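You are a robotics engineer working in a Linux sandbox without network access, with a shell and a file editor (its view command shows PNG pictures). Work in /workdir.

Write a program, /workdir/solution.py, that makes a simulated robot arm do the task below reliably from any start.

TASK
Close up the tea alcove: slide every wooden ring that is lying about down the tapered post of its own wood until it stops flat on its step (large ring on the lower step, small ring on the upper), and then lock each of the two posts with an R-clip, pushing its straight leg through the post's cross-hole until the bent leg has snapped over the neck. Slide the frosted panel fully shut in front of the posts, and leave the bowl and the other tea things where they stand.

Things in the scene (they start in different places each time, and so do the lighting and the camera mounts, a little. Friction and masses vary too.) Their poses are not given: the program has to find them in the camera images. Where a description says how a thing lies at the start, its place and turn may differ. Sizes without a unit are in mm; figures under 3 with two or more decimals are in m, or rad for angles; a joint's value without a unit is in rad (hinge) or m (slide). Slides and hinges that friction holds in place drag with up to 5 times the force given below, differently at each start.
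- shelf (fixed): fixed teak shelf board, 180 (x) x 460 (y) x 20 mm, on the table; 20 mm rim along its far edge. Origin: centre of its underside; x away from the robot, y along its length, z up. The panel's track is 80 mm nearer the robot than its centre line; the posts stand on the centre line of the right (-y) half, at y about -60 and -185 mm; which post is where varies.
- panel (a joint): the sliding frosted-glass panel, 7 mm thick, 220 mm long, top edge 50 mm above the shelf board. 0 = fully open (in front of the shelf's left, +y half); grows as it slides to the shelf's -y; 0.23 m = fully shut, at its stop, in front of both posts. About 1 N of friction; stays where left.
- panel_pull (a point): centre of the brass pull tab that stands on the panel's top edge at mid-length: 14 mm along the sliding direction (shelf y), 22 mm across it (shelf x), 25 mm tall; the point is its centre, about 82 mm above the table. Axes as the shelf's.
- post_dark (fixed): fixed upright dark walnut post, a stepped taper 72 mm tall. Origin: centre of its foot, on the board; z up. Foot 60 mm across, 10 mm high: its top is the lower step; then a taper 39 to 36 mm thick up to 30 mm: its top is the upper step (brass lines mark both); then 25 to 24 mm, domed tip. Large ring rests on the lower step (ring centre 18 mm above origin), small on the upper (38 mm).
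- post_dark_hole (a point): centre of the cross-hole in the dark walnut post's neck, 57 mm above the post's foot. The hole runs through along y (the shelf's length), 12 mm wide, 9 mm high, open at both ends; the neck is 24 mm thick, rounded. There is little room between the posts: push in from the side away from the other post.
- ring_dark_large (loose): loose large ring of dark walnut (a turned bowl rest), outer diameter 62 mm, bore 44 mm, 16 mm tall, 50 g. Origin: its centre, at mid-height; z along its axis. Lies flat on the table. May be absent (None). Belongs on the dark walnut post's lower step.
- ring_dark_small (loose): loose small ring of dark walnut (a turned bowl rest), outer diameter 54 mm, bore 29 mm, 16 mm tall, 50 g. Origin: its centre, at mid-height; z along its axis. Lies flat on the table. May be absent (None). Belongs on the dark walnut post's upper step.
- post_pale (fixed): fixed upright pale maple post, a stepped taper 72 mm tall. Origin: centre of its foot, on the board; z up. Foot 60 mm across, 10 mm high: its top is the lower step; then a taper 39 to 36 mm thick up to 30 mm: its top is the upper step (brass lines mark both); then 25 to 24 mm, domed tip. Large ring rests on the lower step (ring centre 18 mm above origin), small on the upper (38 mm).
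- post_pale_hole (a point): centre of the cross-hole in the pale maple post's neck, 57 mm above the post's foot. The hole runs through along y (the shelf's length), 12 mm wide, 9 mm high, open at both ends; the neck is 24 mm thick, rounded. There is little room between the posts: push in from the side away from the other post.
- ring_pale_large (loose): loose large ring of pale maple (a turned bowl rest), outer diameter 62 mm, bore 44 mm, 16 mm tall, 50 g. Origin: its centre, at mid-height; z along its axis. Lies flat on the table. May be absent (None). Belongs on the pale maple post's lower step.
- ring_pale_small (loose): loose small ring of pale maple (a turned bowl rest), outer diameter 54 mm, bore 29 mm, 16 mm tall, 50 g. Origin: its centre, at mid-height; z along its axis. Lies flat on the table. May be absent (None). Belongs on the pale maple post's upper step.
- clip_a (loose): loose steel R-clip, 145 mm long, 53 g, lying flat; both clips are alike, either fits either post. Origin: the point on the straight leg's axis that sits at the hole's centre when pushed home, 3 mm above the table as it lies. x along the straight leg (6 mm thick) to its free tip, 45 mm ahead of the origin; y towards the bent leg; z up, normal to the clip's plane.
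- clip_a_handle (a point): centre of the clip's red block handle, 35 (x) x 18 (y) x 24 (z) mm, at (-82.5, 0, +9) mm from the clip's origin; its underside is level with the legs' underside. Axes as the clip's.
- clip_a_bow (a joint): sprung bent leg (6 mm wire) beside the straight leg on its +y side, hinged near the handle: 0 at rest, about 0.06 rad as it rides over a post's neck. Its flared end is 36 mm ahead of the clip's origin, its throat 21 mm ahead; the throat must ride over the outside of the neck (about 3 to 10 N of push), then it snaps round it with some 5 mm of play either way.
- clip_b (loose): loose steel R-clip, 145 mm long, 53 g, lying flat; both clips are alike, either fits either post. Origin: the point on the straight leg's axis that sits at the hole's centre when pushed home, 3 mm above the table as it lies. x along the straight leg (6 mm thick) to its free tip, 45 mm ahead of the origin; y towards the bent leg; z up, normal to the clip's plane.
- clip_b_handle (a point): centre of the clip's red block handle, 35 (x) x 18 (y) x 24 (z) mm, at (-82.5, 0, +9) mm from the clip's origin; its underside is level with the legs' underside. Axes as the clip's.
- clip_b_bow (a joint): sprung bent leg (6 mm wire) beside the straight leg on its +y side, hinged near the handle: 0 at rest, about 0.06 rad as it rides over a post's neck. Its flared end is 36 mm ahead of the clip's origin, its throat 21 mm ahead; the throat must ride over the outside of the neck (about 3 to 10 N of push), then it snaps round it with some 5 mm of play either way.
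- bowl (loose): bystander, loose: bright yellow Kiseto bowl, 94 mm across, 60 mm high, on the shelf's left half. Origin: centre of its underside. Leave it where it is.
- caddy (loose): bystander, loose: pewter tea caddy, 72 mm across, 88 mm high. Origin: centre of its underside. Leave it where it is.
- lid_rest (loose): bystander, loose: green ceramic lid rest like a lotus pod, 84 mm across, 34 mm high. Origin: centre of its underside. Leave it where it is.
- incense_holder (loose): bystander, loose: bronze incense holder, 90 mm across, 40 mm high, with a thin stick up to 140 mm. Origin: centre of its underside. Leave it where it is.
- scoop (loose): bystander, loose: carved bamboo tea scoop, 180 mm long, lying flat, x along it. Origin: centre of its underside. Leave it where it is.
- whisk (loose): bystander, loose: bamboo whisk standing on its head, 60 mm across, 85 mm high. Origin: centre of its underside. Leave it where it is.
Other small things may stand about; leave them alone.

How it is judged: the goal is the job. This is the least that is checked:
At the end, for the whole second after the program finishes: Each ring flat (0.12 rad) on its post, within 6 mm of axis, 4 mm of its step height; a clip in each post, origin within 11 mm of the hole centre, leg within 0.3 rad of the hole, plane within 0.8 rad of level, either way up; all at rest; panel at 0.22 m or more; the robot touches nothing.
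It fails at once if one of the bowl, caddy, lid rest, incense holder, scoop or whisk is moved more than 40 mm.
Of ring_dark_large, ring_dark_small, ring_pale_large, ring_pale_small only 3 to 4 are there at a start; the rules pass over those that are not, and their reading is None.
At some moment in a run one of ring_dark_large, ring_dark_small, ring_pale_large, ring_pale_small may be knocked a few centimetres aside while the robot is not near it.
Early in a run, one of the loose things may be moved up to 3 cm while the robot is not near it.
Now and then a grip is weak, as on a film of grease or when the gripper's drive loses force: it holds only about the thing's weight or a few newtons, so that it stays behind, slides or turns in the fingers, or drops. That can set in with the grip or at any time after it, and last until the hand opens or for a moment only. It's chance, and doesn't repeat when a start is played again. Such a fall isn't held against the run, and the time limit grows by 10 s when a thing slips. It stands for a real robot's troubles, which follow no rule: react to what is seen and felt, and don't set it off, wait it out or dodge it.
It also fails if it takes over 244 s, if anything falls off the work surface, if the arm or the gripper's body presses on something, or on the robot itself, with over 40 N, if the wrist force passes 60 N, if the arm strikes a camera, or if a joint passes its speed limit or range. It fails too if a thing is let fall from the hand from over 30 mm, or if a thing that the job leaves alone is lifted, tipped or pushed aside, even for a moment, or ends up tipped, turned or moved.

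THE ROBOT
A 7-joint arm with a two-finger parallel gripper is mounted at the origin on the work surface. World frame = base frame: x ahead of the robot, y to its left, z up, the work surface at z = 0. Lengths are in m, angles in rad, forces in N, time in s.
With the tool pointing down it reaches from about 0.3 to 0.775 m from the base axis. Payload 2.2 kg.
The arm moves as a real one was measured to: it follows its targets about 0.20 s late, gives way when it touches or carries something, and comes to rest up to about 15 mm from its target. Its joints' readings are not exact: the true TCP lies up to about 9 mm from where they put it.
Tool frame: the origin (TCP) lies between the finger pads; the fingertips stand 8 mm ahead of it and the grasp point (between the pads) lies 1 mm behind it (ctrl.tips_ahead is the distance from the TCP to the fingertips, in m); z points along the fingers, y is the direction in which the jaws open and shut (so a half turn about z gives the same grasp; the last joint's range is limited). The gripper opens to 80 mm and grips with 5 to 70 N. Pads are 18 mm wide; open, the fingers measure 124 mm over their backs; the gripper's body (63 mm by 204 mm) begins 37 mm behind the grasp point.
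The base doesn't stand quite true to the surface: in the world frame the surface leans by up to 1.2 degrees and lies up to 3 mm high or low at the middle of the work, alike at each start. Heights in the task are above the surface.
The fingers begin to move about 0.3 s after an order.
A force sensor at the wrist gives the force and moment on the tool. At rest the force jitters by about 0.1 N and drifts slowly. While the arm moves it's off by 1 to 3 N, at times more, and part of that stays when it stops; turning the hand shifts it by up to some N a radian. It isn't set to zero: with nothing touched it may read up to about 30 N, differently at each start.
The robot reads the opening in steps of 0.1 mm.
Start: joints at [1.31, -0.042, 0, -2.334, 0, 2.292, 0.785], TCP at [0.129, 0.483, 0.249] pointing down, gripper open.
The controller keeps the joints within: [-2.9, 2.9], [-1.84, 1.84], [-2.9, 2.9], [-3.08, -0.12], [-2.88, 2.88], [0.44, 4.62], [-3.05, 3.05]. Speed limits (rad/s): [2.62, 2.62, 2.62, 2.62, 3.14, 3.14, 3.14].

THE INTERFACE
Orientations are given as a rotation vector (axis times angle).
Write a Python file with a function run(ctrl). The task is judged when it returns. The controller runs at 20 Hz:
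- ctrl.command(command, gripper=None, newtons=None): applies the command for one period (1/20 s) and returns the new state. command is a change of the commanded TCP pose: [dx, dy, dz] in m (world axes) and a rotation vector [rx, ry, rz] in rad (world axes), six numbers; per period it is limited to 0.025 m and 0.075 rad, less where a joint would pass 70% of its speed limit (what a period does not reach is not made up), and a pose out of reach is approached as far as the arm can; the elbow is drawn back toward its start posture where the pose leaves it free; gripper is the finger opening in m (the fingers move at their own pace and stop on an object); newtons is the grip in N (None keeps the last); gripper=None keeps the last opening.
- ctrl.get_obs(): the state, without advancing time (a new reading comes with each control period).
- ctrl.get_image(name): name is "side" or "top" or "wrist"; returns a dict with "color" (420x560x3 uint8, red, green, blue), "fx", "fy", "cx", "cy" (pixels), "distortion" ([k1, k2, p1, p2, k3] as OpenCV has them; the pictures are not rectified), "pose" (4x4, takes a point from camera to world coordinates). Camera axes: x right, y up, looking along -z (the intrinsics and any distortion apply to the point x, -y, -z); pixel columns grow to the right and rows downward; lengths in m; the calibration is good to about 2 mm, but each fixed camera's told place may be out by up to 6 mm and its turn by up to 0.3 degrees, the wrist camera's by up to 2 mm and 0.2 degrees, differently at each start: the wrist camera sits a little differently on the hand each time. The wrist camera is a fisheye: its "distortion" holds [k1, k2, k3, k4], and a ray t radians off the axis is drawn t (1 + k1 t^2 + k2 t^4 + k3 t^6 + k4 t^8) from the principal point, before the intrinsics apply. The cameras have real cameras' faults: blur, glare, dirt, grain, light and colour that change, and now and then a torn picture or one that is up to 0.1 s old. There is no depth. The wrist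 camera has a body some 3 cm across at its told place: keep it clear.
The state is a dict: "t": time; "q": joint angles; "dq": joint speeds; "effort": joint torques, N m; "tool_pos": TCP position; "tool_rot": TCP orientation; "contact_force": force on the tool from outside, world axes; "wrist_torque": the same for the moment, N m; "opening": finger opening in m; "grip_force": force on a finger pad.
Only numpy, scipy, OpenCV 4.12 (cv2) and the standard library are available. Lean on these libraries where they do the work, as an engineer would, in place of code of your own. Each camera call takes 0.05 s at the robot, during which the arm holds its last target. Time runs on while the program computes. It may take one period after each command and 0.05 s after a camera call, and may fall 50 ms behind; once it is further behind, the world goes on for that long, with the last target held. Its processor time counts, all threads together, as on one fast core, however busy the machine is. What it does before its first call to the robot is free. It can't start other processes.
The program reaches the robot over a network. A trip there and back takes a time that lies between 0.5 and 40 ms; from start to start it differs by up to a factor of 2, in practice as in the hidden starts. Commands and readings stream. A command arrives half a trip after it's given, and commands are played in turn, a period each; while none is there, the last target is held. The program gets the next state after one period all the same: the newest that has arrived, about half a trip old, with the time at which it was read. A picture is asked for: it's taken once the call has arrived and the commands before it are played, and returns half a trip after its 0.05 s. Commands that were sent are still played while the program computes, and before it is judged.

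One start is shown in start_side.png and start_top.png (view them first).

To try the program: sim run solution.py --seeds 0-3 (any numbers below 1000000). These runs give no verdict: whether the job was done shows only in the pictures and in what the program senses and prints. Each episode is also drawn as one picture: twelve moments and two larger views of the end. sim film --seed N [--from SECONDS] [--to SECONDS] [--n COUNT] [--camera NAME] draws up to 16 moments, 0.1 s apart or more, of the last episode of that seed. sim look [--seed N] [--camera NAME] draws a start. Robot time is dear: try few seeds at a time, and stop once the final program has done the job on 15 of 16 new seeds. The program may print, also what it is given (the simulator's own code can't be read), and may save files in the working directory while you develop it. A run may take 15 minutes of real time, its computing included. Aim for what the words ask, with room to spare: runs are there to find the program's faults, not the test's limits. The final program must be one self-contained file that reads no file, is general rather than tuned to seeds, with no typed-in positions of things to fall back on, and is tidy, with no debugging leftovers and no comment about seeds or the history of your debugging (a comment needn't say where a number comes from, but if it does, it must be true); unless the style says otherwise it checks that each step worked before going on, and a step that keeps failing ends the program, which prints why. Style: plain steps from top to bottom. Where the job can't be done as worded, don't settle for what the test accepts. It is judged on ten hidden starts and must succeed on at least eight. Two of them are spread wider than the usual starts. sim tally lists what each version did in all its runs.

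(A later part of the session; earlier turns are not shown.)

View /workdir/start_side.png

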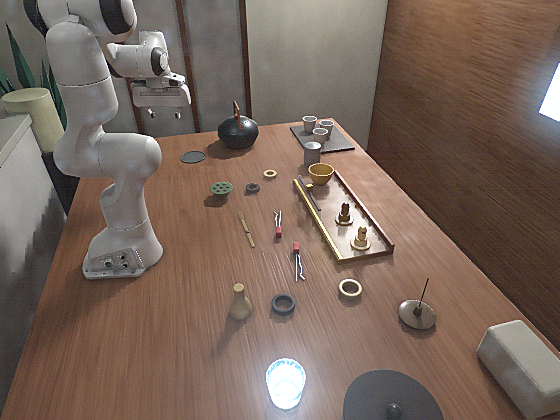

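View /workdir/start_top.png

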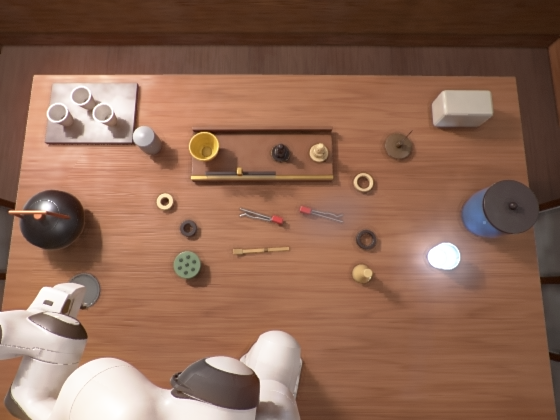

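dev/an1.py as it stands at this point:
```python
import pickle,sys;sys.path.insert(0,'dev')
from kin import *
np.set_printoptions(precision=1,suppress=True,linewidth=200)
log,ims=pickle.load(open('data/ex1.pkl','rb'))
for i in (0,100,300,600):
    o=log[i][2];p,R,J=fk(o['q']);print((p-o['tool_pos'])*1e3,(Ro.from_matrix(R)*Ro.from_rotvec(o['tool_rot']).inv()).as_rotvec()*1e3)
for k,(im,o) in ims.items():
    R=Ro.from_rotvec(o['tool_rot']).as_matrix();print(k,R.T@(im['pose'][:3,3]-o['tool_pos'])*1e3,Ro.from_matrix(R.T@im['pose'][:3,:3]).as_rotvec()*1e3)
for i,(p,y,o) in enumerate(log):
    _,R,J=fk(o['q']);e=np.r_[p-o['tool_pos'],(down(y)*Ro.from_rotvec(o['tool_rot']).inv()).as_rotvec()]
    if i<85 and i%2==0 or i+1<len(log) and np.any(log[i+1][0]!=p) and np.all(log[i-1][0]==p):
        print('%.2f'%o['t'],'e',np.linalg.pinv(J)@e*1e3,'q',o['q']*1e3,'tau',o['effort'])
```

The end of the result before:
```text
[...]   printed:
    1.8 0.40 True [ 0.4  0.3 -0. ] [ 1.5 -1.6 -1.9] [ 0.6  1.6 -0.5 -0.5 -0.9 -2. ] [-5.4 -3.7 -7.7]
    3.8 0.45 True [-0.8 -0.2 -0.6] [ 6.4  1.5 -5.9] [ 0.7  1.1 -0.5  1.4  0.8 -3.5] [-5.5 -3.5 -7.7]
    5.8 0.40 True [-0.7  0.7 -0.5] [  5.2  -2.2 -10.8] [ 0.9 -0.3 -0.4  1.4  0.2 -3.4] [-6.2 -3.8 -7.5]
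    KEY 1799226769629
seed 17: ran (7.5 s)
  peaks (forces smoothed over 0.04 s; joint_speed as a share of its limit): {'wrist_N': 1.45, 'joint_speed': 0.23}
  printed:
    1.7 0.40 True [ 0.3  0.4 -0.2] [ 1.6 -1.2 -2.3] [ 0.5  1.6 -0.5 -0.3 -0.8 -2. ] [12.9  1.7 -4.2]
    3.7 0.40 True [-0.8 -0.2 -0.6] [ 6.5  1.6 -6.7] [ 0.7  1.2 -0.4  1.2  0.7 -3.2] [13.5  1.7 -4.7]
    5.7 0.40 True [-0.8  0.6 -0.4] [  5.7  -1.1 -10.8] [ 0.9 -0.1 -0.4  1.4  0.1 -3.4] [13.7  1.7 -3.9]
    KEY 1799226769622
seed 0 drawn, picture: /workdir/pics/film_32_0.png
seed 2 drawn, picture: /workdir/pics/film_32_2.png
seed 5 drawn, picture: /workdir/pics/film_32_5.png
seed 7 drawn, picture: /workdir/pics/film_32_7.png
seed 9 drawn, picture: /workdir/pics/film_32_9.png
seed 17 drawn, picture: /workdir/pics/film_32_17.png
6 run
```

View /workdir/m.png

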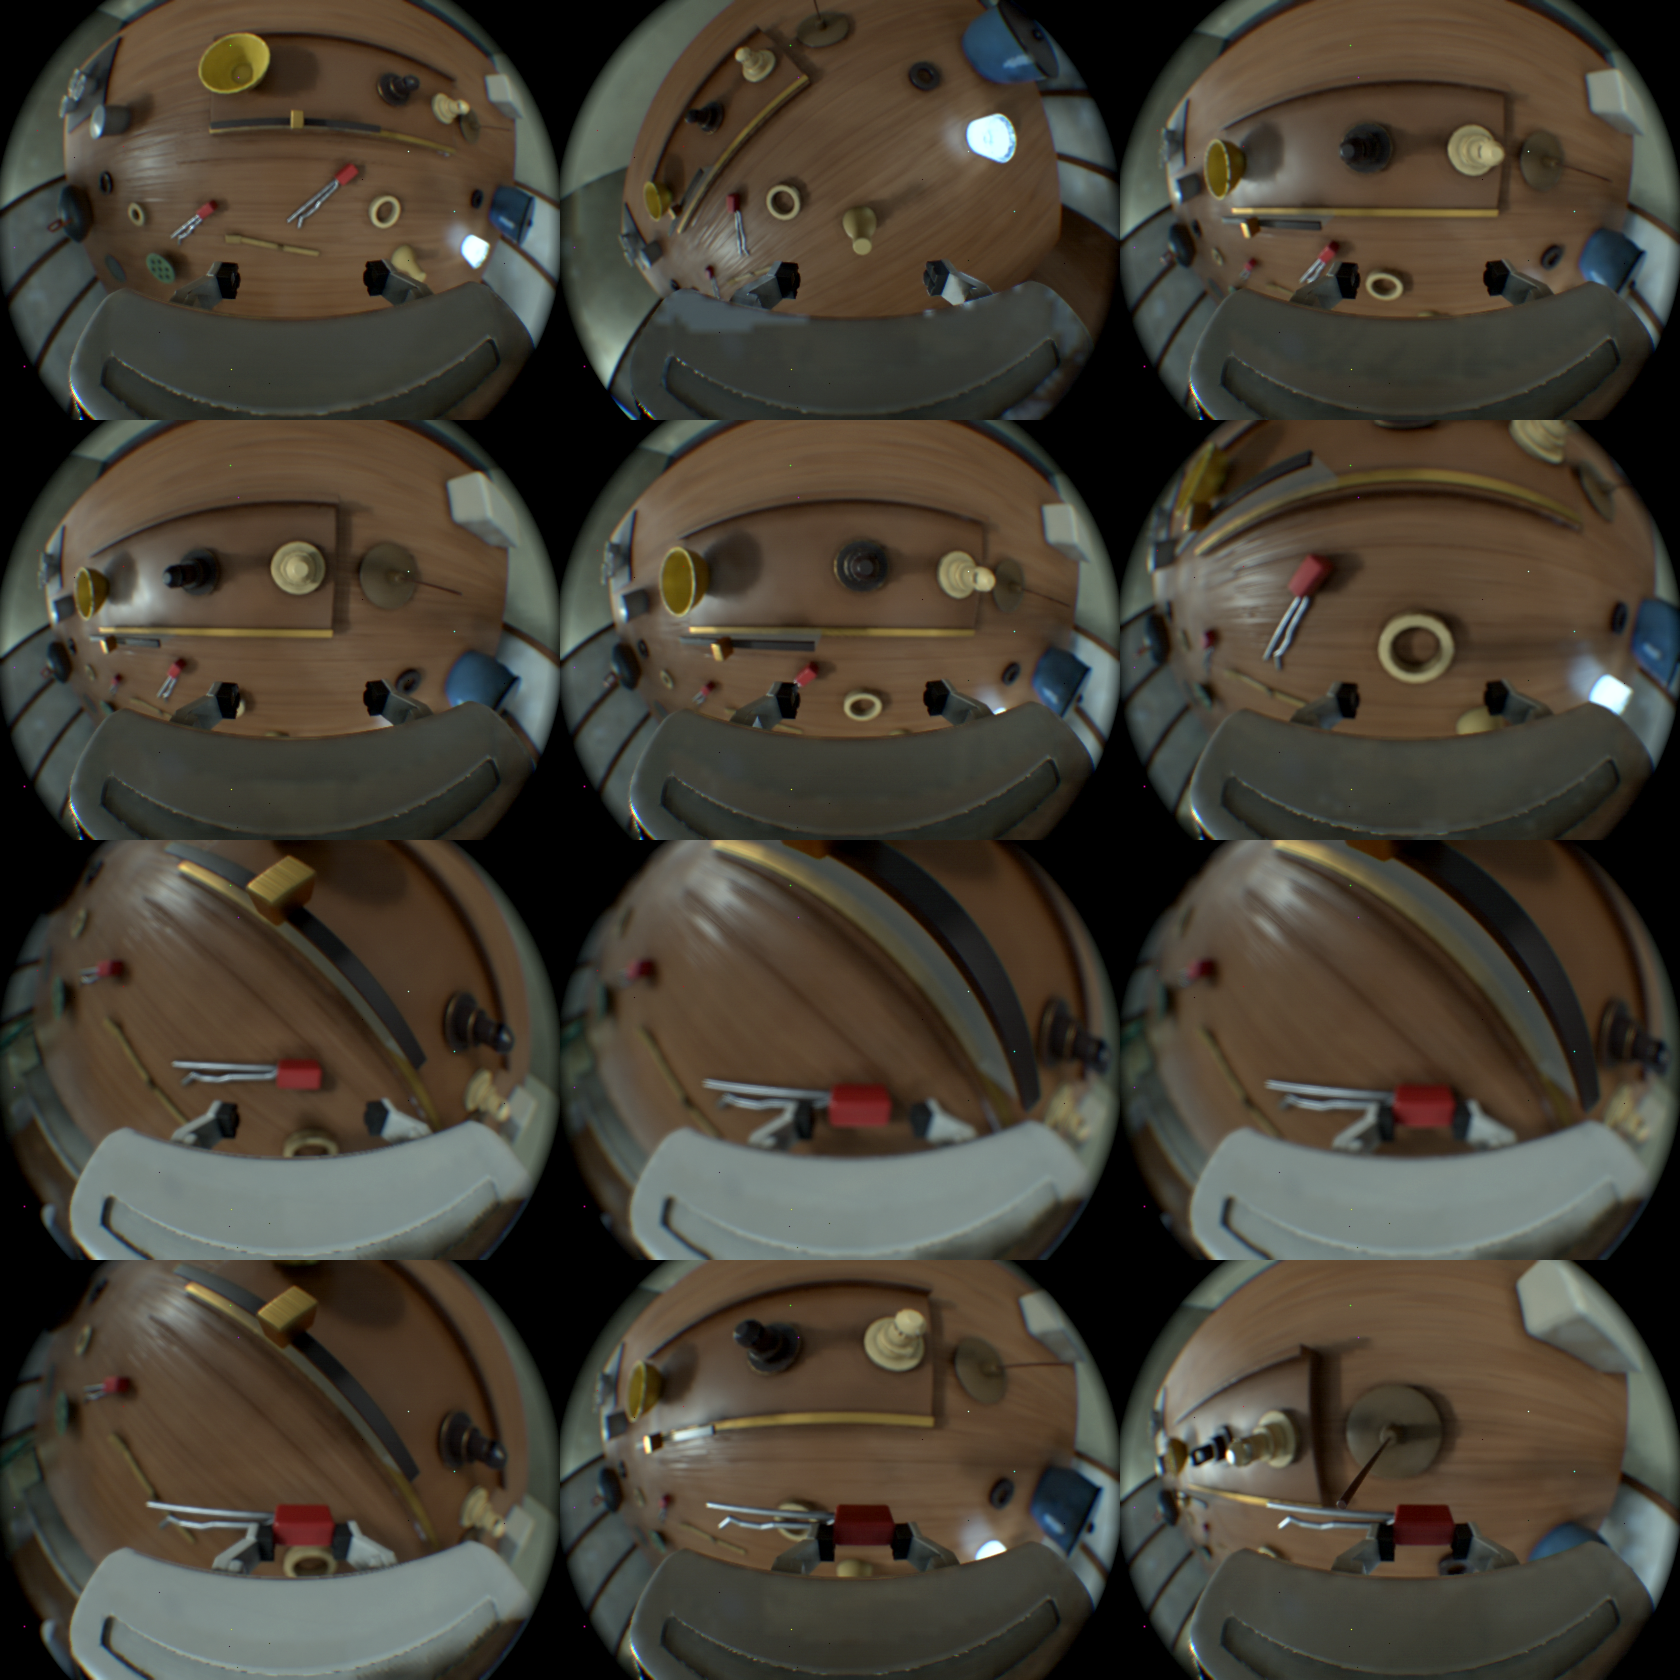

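```bash
cd /workdir; cat > dev/p_vis.py <<'E'
# ---------------------------------------------------------------- shapes

def circle(radius, z, count=40):
    angle = np.linspace(0, 2 * np.pi, count, endpoint=False)
    return np.c_[radius * np.cos(angle), radius * np.sin(angle), np.full(count, z)]


def turned(*profile):
    """Points of a convex solid of revolution, from (radius, height) pairs."""
    return np.vstack([circle(r, z) for r, z in profile])


def box(centre, size):
    return np.add(centre, np.array(list(product((-0.5, 0.5), repeat=3))) * size)


def wire(a, b):
    """Points of a straight length of the clip's 6 mm wire, from (x, y) to (x, y)."""
    ball = np.vstack([circle(0.003 * np.cos(t), 0.003 * np.sin(t), 12) for t in np.linspace(-1.5, 1.5, 7)])
    return np.vstack([ball + [*a, 0], ball + [*b, 0]])


# A shape is a list of (convex solid, material). A material is a weighting of the log colour
# that is higher on the thing than on the wooden table or shelf; None only hides what is behind.
MATERIALS = {"dark": (-0.9, 0, 0.1), "pale": (-0.6, 1.2, 0.2), "steel": (-1.0, 0.3, 0.8),
             "red": (1.0, -1.1, 0), "brass": (-0.2, 1.2, -0.9), "bronze": (-2.0, 1.8, 0)}
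BOW = [(-0.064, 0.002), (-0.058, 0.0085), (-0.0205, 0.011), (-0.0095, 0.0148), (0.0105, 0.0148),
       (0.021, 0.0105), (0.035, 0.021)]
CLIP = ([(box(HANDLE, (0.035, 0.018, 0.024)), "red"), (wire((-0.065, 0), (0.042, 0)), "steel")]
        + [(wire(a, b), "steel") for a, b in zip(BOW, BOW[1:])])
PULL = [(box((0, 0, 0), (0.022, 0.014, 0.025)), "brass")]
HOLDER = [(turned((0.045, 0.008), (0.045, 0.004)), "bronze")]


def ring_shape(wood, size, z=0.0):
    outer = RINGS[size][0]
    return [(turned((outer, z + 0.008), (outer, z - 0.008)), wood)]


def post_shape(wood):
    return [(turned((0.03, 0), (0.03, 0.01)), wood), (turned((0.0195, 0.01), (0.018, 0.03)), wood),
            (turned((0.0125, 0.03), (0.012, 0.064), (0.0065, 0.072)), wood)]


def unit(vectors):
    return vectors / np.linalg.norm(vectors, axis=-1, keepdims=True)


def outline(shape, eye, hiders=(), bore=None):
    """Silhouette of a shape seen from eye: points, outward normals and material weights."""
    axis = unit(np.vstack([solid for solid, _ in shape]).mean(0) - eye)
    across = unit(np.cross(axis, [0.6, 0.8, 0.01]))
    basis = np.array([across, np.cross(axis, across), axis])

    def flat(points):
        local = (points - eye) @ basis.T
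        return local[:, :2] / np.maximum(local[:, 2:], 1e-3)

    solids = [solid for solid, _ in shape] + list(hiders)
    hulls = [solid[cv2.convexHull(flat(solid).astype(np.float32), returnPoints=False)[:, 0]] for solid in solids]
    spacing = 0.012 * np.linalg.norm(eye)
    curves = [(hull, i, material, 1) for i, (hull, (_, material)) in enumerate(zip(hulls, shape)) if material]
    if bore:
        curves.append((circle(bore, 0.008), 0, shape[0][1], -1))
    rows, owners = [], []
    for curve, owner, material, sign in curves:
        edges = np.roll(curve, -1, axis=0) - curve
        run = np.r_[0, np.cumsum(np.linalg.norm(np.cross(edges, axis), axis=1))]
        along = np.arange(spacing / 2, run[-1], spacing)
        k = np.searchsorted(run, along) - 1
        points = curve[k] + edges[k] * ((along - run[k]) / np.diff(run)[k])[:, None]
        normals = unit(np.cross(edges[k], points - eye))
        normals *= sign * np.sign(np.sum(normals * (points - curve.mean(0)), axis=1))[:, None]
        rows.append(np.c_[points, normals, np.tile(MATERIALS[material], (len(k), 1))])
        owners.append(np.full(len(k), owner))
    rows, owners = np.vstack(rows), np.concatenate(owners)
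    beyond = flat(rows[:, :3] + 0.0015 * rows[:, 3:6])
    shown = np.ones(len(rows), bool)
    for i, hull in enumerate(map(flat, hulls)):
        edges, reach = np.roll(hull, -1, axis=0) - hull, beyond[:, None] - hull
        side = edges[:, 0] * reach[..., 1] - edges[:, 1] * reach[..., 0]
        shown &= (owners == i) | ((side.min(1) < 0) & (side.max(1) > 0))
    return rows[shown, :3], rows[shown, 3:6], rows[shown, 6:]


# ---------------------------------------------------------------- pictures

class Picture:
    """A camera picture; one from the wrist camera also knows the hand's pose and opening."""

    def __init__(self, shot, hand=None, opening=None):
        self.shot, self.hand, self.opening = shot, hand, opening
        self.pose = shot["pose"]
        self.eye = self.pose[:3, 3]
        self.colour = shot["color"].astype(np.float32)
        self.floor = 0.2 * float(np.median(self.colour[::8, ::8])) + 5

    def pixels(self, points):
        shot = self.shot
        x, y, z = np.moveaxis(((points - self.eye) @ self.pose[:3, :3] * [1, -1, -1]).astype(np.float32), -1, 0)
        if self.hand is None:
            k1, k2, p1, p2, k3 = map(float, shot["distortion"])
            x, y = x / z, y / z
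            r = x * x + y * y
            gain = 1 + r * (k1 + r * (k2 + r * k3))
            x, y = x * gain + 2 * p1 * x * y + p2 * (r + 2 * x * x), y * gain + p1 * (r + 2 * y * y) + 2 * p2 * x * y
        else:
            k1, k2, k3, k4 = map(float, shot["distortion"])
            r = np.sqrt(x * x + y * y) + 1e-9
            angle = np.arctan2(r, z)
            t = angle * angle
            gain = angle * (1 + t * (k1 + t * (k2 + t * (k3 + t * k4)))) / r
            x, y = x * gain, y * gain
        return float(shot["fx"]) * x + float(shot["cx"]), float(shot["fy"]) * y + float(shot["cy"])

    def sample(self, grid):
        """Log colour at a two-dimensional array of world points."""
        colour = cv2.remap(self.colour, *self.pixels(grid), cv2.INTER_CUBIC, borderMode=cv2.BORDER_REPLICATE)
        return np.log(np.maximum(colour, 0) + self.floor)

    def shows(self, points):
        """Which points are inside the picture and not behind the gripper's body."""
        u, v = self.pixels(points)
        height, width = self.colour.shape[:2]
        shown = (u > 4) & (u < width - 5) & (v > 4) & (v < height - 5)
        if self.hand is not None:
            ray = (points - self.eye) @ self.hand[:3, :3]
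            shown &= (ray[..., 0] > -1.22 * ray[..., 2]) & (np.abs(ray[..., 1]) < 2.4 * ray[..., 2])
        return shown

    def fingers(self):
        if self.hand is None:
            return []
        half = self.opening / 2
        return [place(self.hand, np.vstack([box((0, side * (half + 0.007), 0.009), (0.022, 0.016, 0)),
                                            box((0, side * (half + 0.014), -0.04), (0.026, 0.03, 0))]))
                for side in (-1, 1)]


def plan_grid(pose, half_x, half_y, step):
    """World points of a regular grid on the x-y plane of a pose; rows run along x."""
    x, y = np.meshgrid(np.arange(-half_x, half_x + step / 2, step), np.arange(-half_y, half_y + step / 2, step),
                       indexing="ij")
    return place(pose, np.stack([x, y, np.zeros_like(x)], -1))


def peaks(score, count, spread):
    score = score.copy()
    for _ in range(count):
        _, value, _, (col, row) = cv2.minMaxLoc(score)
        yield value, (row, col)
        cv2.circle(score, (col, row), spread, -9, -1)


def circle_score(picture, grid, material, radii):
    """How well each grid point is the centre of circular edges (a negative radius is a bore)."""
    step = np.linalg.norm(grid[1, 0] - grid[0, 0])
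    tone = cv2.GaussianBlur(picture.sample(grid) @ np.float32(MATERIALS[material]), (0, 0), 1.0)
    slopes = [cv2.Sobel(tone, -1, *order, scale=1 / (8 * step)) for order in ((0, 1), (1, 0))]
    weight = picture.shows(grid) / np.sqrt(slopes[0] ** 2 + slopes[1] ** 2 + 15.0 ** 2)
    scores = []
    for radius in radii:
        reach = int(abs(radius) / step + 3)
        offsets = np.mgrid[-reach:reach + 1, -reach:reach + 1]
        distance = np.hypot(*offsets) + 1e-6
        band = np.exp(-(distance - abs(radius) / step) ** 2)
        scores.append(sum(cv2.filter2D(slope * weight, -1, -np.sign(radius) * band / band.sum() * offset / distance)
                          for slope, offset in zip(slopes, offsets)))
    return scores


def visible_outline(picture, shape, pose, hiders=(), bore=None):
    inverse = np.linalg.inv(pose)
    hiders = [place(inverse, solid) for solid in [*hiders, *picture.fingers()]]
    points, normals, weights = outline(shape, place(inverse, picture.eye), hiders, bore)
    points, normals = place(pose, points), normals @ pose[:3, :3].T
    shown = picture.shows(points)
    return points[shown], normals[shown], weights[shown]


def fit(pictures, shape, pose, freedom, reach=0.008, hiders=(), bore=None):
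    """Refines a shape's pose so that its silhouette lies on the pictures' edges.

    freedom is the expected error of the pose along and about its own axes. Returns the pose
    and the share of the silhouette that is backed by an edge.
    """
    freedom = np.r_[np.maximum(freedom, 1e-6), 0.7]  # the last unknown: how many pixels too fat it looks
    total, support = np.zeros(7), 0.0
    for window in np.maximum(reach * np.array([1, 0.6, 0.35, 0.2, 0]), 0.003):
        rows, gaps, clear = [], [], []
        for picture in pictures:
            points, normals, weights = visible_outline(picture, shape, pose, hiders, bore)
            if len(points) < 8:
                continue
            pixel = np.linalg.norm(points - picture.eye, axis=1) / picture.shot["fx"]
            count = int(np.ceil(2 * window / pixel.mean())) + 2
            steps = 0.5 * np.arange(-count, count + 1)
            colours = picture.sample(points[:, None] + (pixel[:, None] * steps)[..., None] * normals[:, None])
            tone = np.sum(np.exp(colours - colours.mean(1, keepdims=True)) * weights[:, None], axis=2)
            fall = -gaussian_filter1d(tone, 1.6, axis=1, order=1, mode="nearest") * 2
            best = np.argmax((fall * np.exp(-0.7 * (steps / steps[-1]) ** 2))[:, 1:-1], axis=1) + 1
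            before, top, after = (fall[np.arange(len(best)), best + k] for k in (-1, 0, 1))
            shift = np.clip((after - before) / np.maximum(2 * (2 * top - before - after), 1e-6), -1, 1)
            gaps.append(steps[best] + 0.5 * shift)
            clear.append(np.clip(top / 0.04 - 0.4, 0, 1))
            levers = np.cross(points - pose[:3, 3], normals)
            rows.append(np.c_[np.c_[normals @ pose[:3, :3], levers @ pose[:3, :3]] / pixel[:, None], np.ones(len(best))])
        if not rows:
            return pose, 0.0
        rows, gaps, clear = np.vstack(rows), np.concatenate(gaps) - total[6], np.concatenate(clear)
        change = np.zeros(7)
        for scale in window / 0.003 * np.array([3, 1.5, 0.8, 0.6, 0.6]):
            trust = 0.5 * clear / (1 + ((gaps - rows @ change) / scale) ** 2) ** 2
            change = np.linalg.solve((rows.T * trust) @ rows + np.diag(freedom ** -2),
                                     (rows.T * trust) @ gaps - total / freedom ** 2)
        total += change
        pose = pose @ frame(change[:3], matrix=turn(change[3:6]))
        support = np.mean(clear * (np.abs(gaps - rows @ change) < 1.0))
    return pose, support
E
cat >> dev/p_head.py <<'E'
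from itertools import product
from scipy.ndimage import gaussian_filter1d
HANDLE = np.array([-0.0825, 0, 0.009])
RINGS = {"large": (0.031, 0.022, 0.018), "small": (0.027, 0.0145, 0.038)}
E
cat > dev/t.py <<'E'
import pickle,time
for p in ('head','arm','vis'): exec(open(f'/workdir/dev/p_{p}.py').read())
np.set_printoptions(precision=1,suppress=True,linewidth=200)
def pic(v):
    s,o=v
    if len(s['distortion'])==5: return Picture(s)
    return Picture(s,frame(o['tool_pos'],matrix=turn(o['tool_rot'])),o['opening'])
def overlay(p,shape,pose,bore=None,size=450,hiders=()):
    pts,n,w=visible_outline(p,shape,pose,hiders,bore);u,v=p.pixels(pts)
    if len(u)==0: return np.zeros((size,size,3),'u1')
    h=max(np.ptp(u),np.ptp(v))/2+10;s=size/2/h;cu,cv=(u.min()+u.max())/2,(v.min()+v.max())/2
    im=cv2.warpAffine(p.colour,np.array([[s,0,size/2-s*cu],[0,s,size/2-s*cv]],'f8'),(size,size),flags=cv2.INTER_CUBIC)
    im=(im*min(2.5,235/np.percentile(im,99))).clip(0,255).astype('u1')[...,::-1].copy()
    for a,b in zip(u,v): cv2.circle(im,(int((size/2+s*(a-cu))*4),int((size/2+s*(b-cv))*4)),5,(0,255,0),-1,cv2.LINE_AA,2)
    return im
def sheet(L,n=4,f='/workdir/m.png'):
    L=list(L)+[L[0]*0]*(-len(L)%n);cv2.imwrite(f,np.vstack([np.hstack(L[i:i+n]) for i in range(0,len(L),n)]))
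E
cat > dev/t1.py <<'E'
exec(open('dev/t.py').read())
W={k:pic(v) for k,v in pickle.load(open('data/w20.pkl','rb')).items()}
W.update({k:pic(v) for k,v in pickle.load(open('data/ex1.pkl','rb'))[1].items()})
L=[]
for wood,p0,ks in (('pale',[.6406,-.2864,.022],['posts','outer','inner','clip5','clip6','d']),('dark',[.6428,-.1575,.022],['posts','outer','inner','clip5','clip','g'])):
    sh=post_shape(wood)
    for k in ks:
        t=time.time();P,s=fit([W[k]],sh,frame(p0),[.01]*3+[0]*3);print(wood,k,P[:3,3]*1e3,'%.2f'%s,'%.3f'%(time.time()-t));L.append(overlay(W[k],sh,P))
    P,s=fit([W[k] for k in ks[:3]],sh,frame(p0),[.01]*3+[0]*3);print('all',P[:3,3]*1e3,s)
h=2.345;C=frame([.4882,-.083,.015],h)@frame(-HANDLE)
for k in ('j','l','clip','clip2'):
    t=time.time();P,s=fit([W[k]],CLIP,C,[.01]*3+[.01,.01,.1]);print(k,place(P,HANDLE)*1e3,place(P,[.045,0,0])*1e3,'%.2f'%s,'%.3f'%(time.time()-t));L.append(overlay(W[k],CLIP,P))
H=np.linalg.inv(W['clip2'].hand)@P
for k in ('clip3','clip4','clip5','clip6'):
    P,s=fit([W[k]],CLIP,W[k].hand@H,[.004]*3+[.03,.03,.03]);Q=np.linalg.inv(W[k].hand)@P;print(k,place(Q,HANDLE)*1e3,place(Q,[.045,0,0])*1e3,'%.2f'%s);L.append(overlay(W[k],CLIP,P))
sheet(L)
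E
python3 dev/t1.py
```

View /workdir/m.png

```text
pale posts [ 642.3 -285.6   21.4] 0.94 0.016
pale outer [ 642.  -285.1   23.1] 1.00 0.014
pale inner [ 642.3 -287.2   20.9] 0.89 0.014
pale clip5 [ 644.  -284.9   20.5] 0.89 0.015
pale clip6 [ 640.7 -275.7   15.7] 0.50 0.015
pale d [ 641.4 -289.1   18.8] 1.00 0.014
all [ 642.2 -285.1   23.3] 0.9389671361502347
dark posts [ 643.3 -157.2   16.7] 0.86 0.014
dark outer [ 642.8 -152.3   14. ] 0.78 0.014
dark inner [ 643.6 -159.3   17.9] 0.94 0.014
dark clip5 [ 649.1 -151.9   13.7] 0.83 0.014
dark clip [ 644.1 -158.    24.3] 0.84 0.014
dark g [ 644.3 -162.    21.9] 0.64 0.017
all [ 643.4 -159.    21.4] 0.7687623119721121
j [488.7 -79.6  11.8] [402.2  14.2   3.1] 0.84 0.027
l [490.8 -79.8  12.3] [403.6  13.2   2.8] 0.70 0.035
clip [489.1 -79.5  12.7] [402.6  14.2   4. ] 0.80 0.026
clip2 [486.2 -80.3  10.6] [400.8  14.5   1.9] 0.70 0.030
clip3 [-0.5 -2.1 14.7] [   5.5 -129.7   20.8] 0.73
clip4 [-1.  -2.9 15.5] [   5.9 -130.5   19.8] 0.88
clip5 [-1.4 -5.6 16. ] [   3.1 -133.2   22.2] 0.87
clip6 [-1.5 -4.7 16.1] [   3.9 -132.3   20.9] 0.92
```

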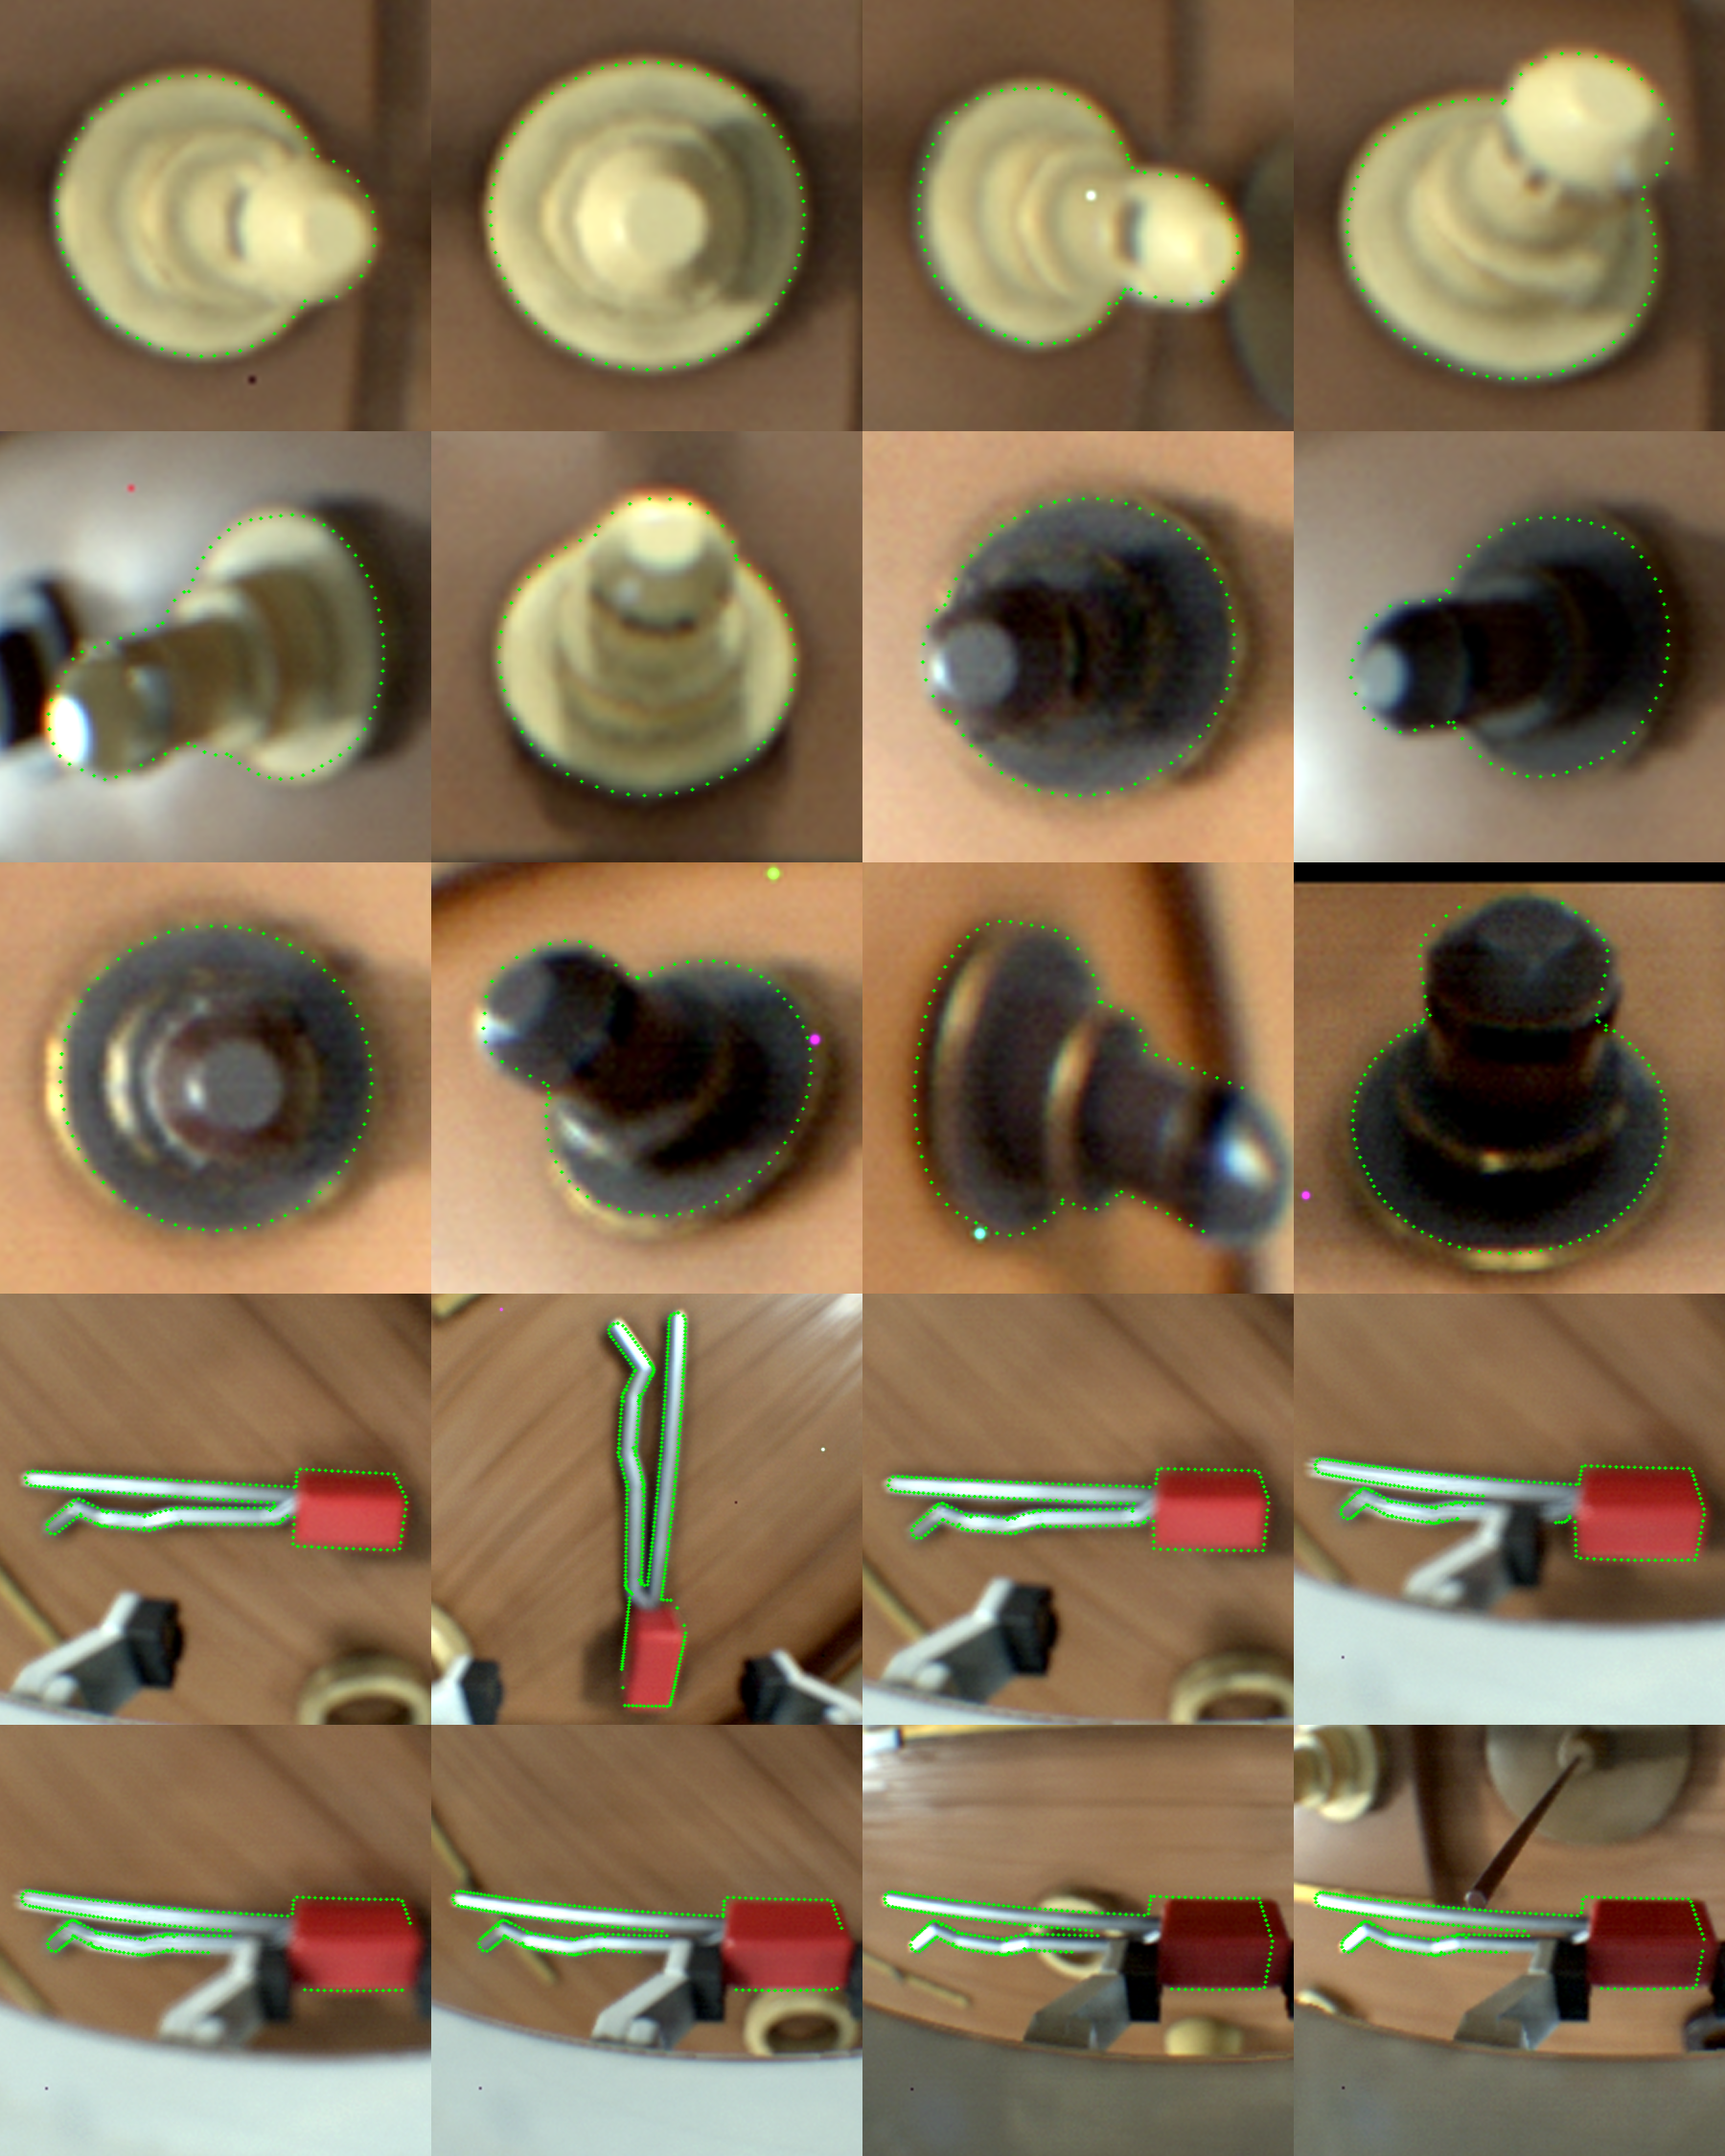

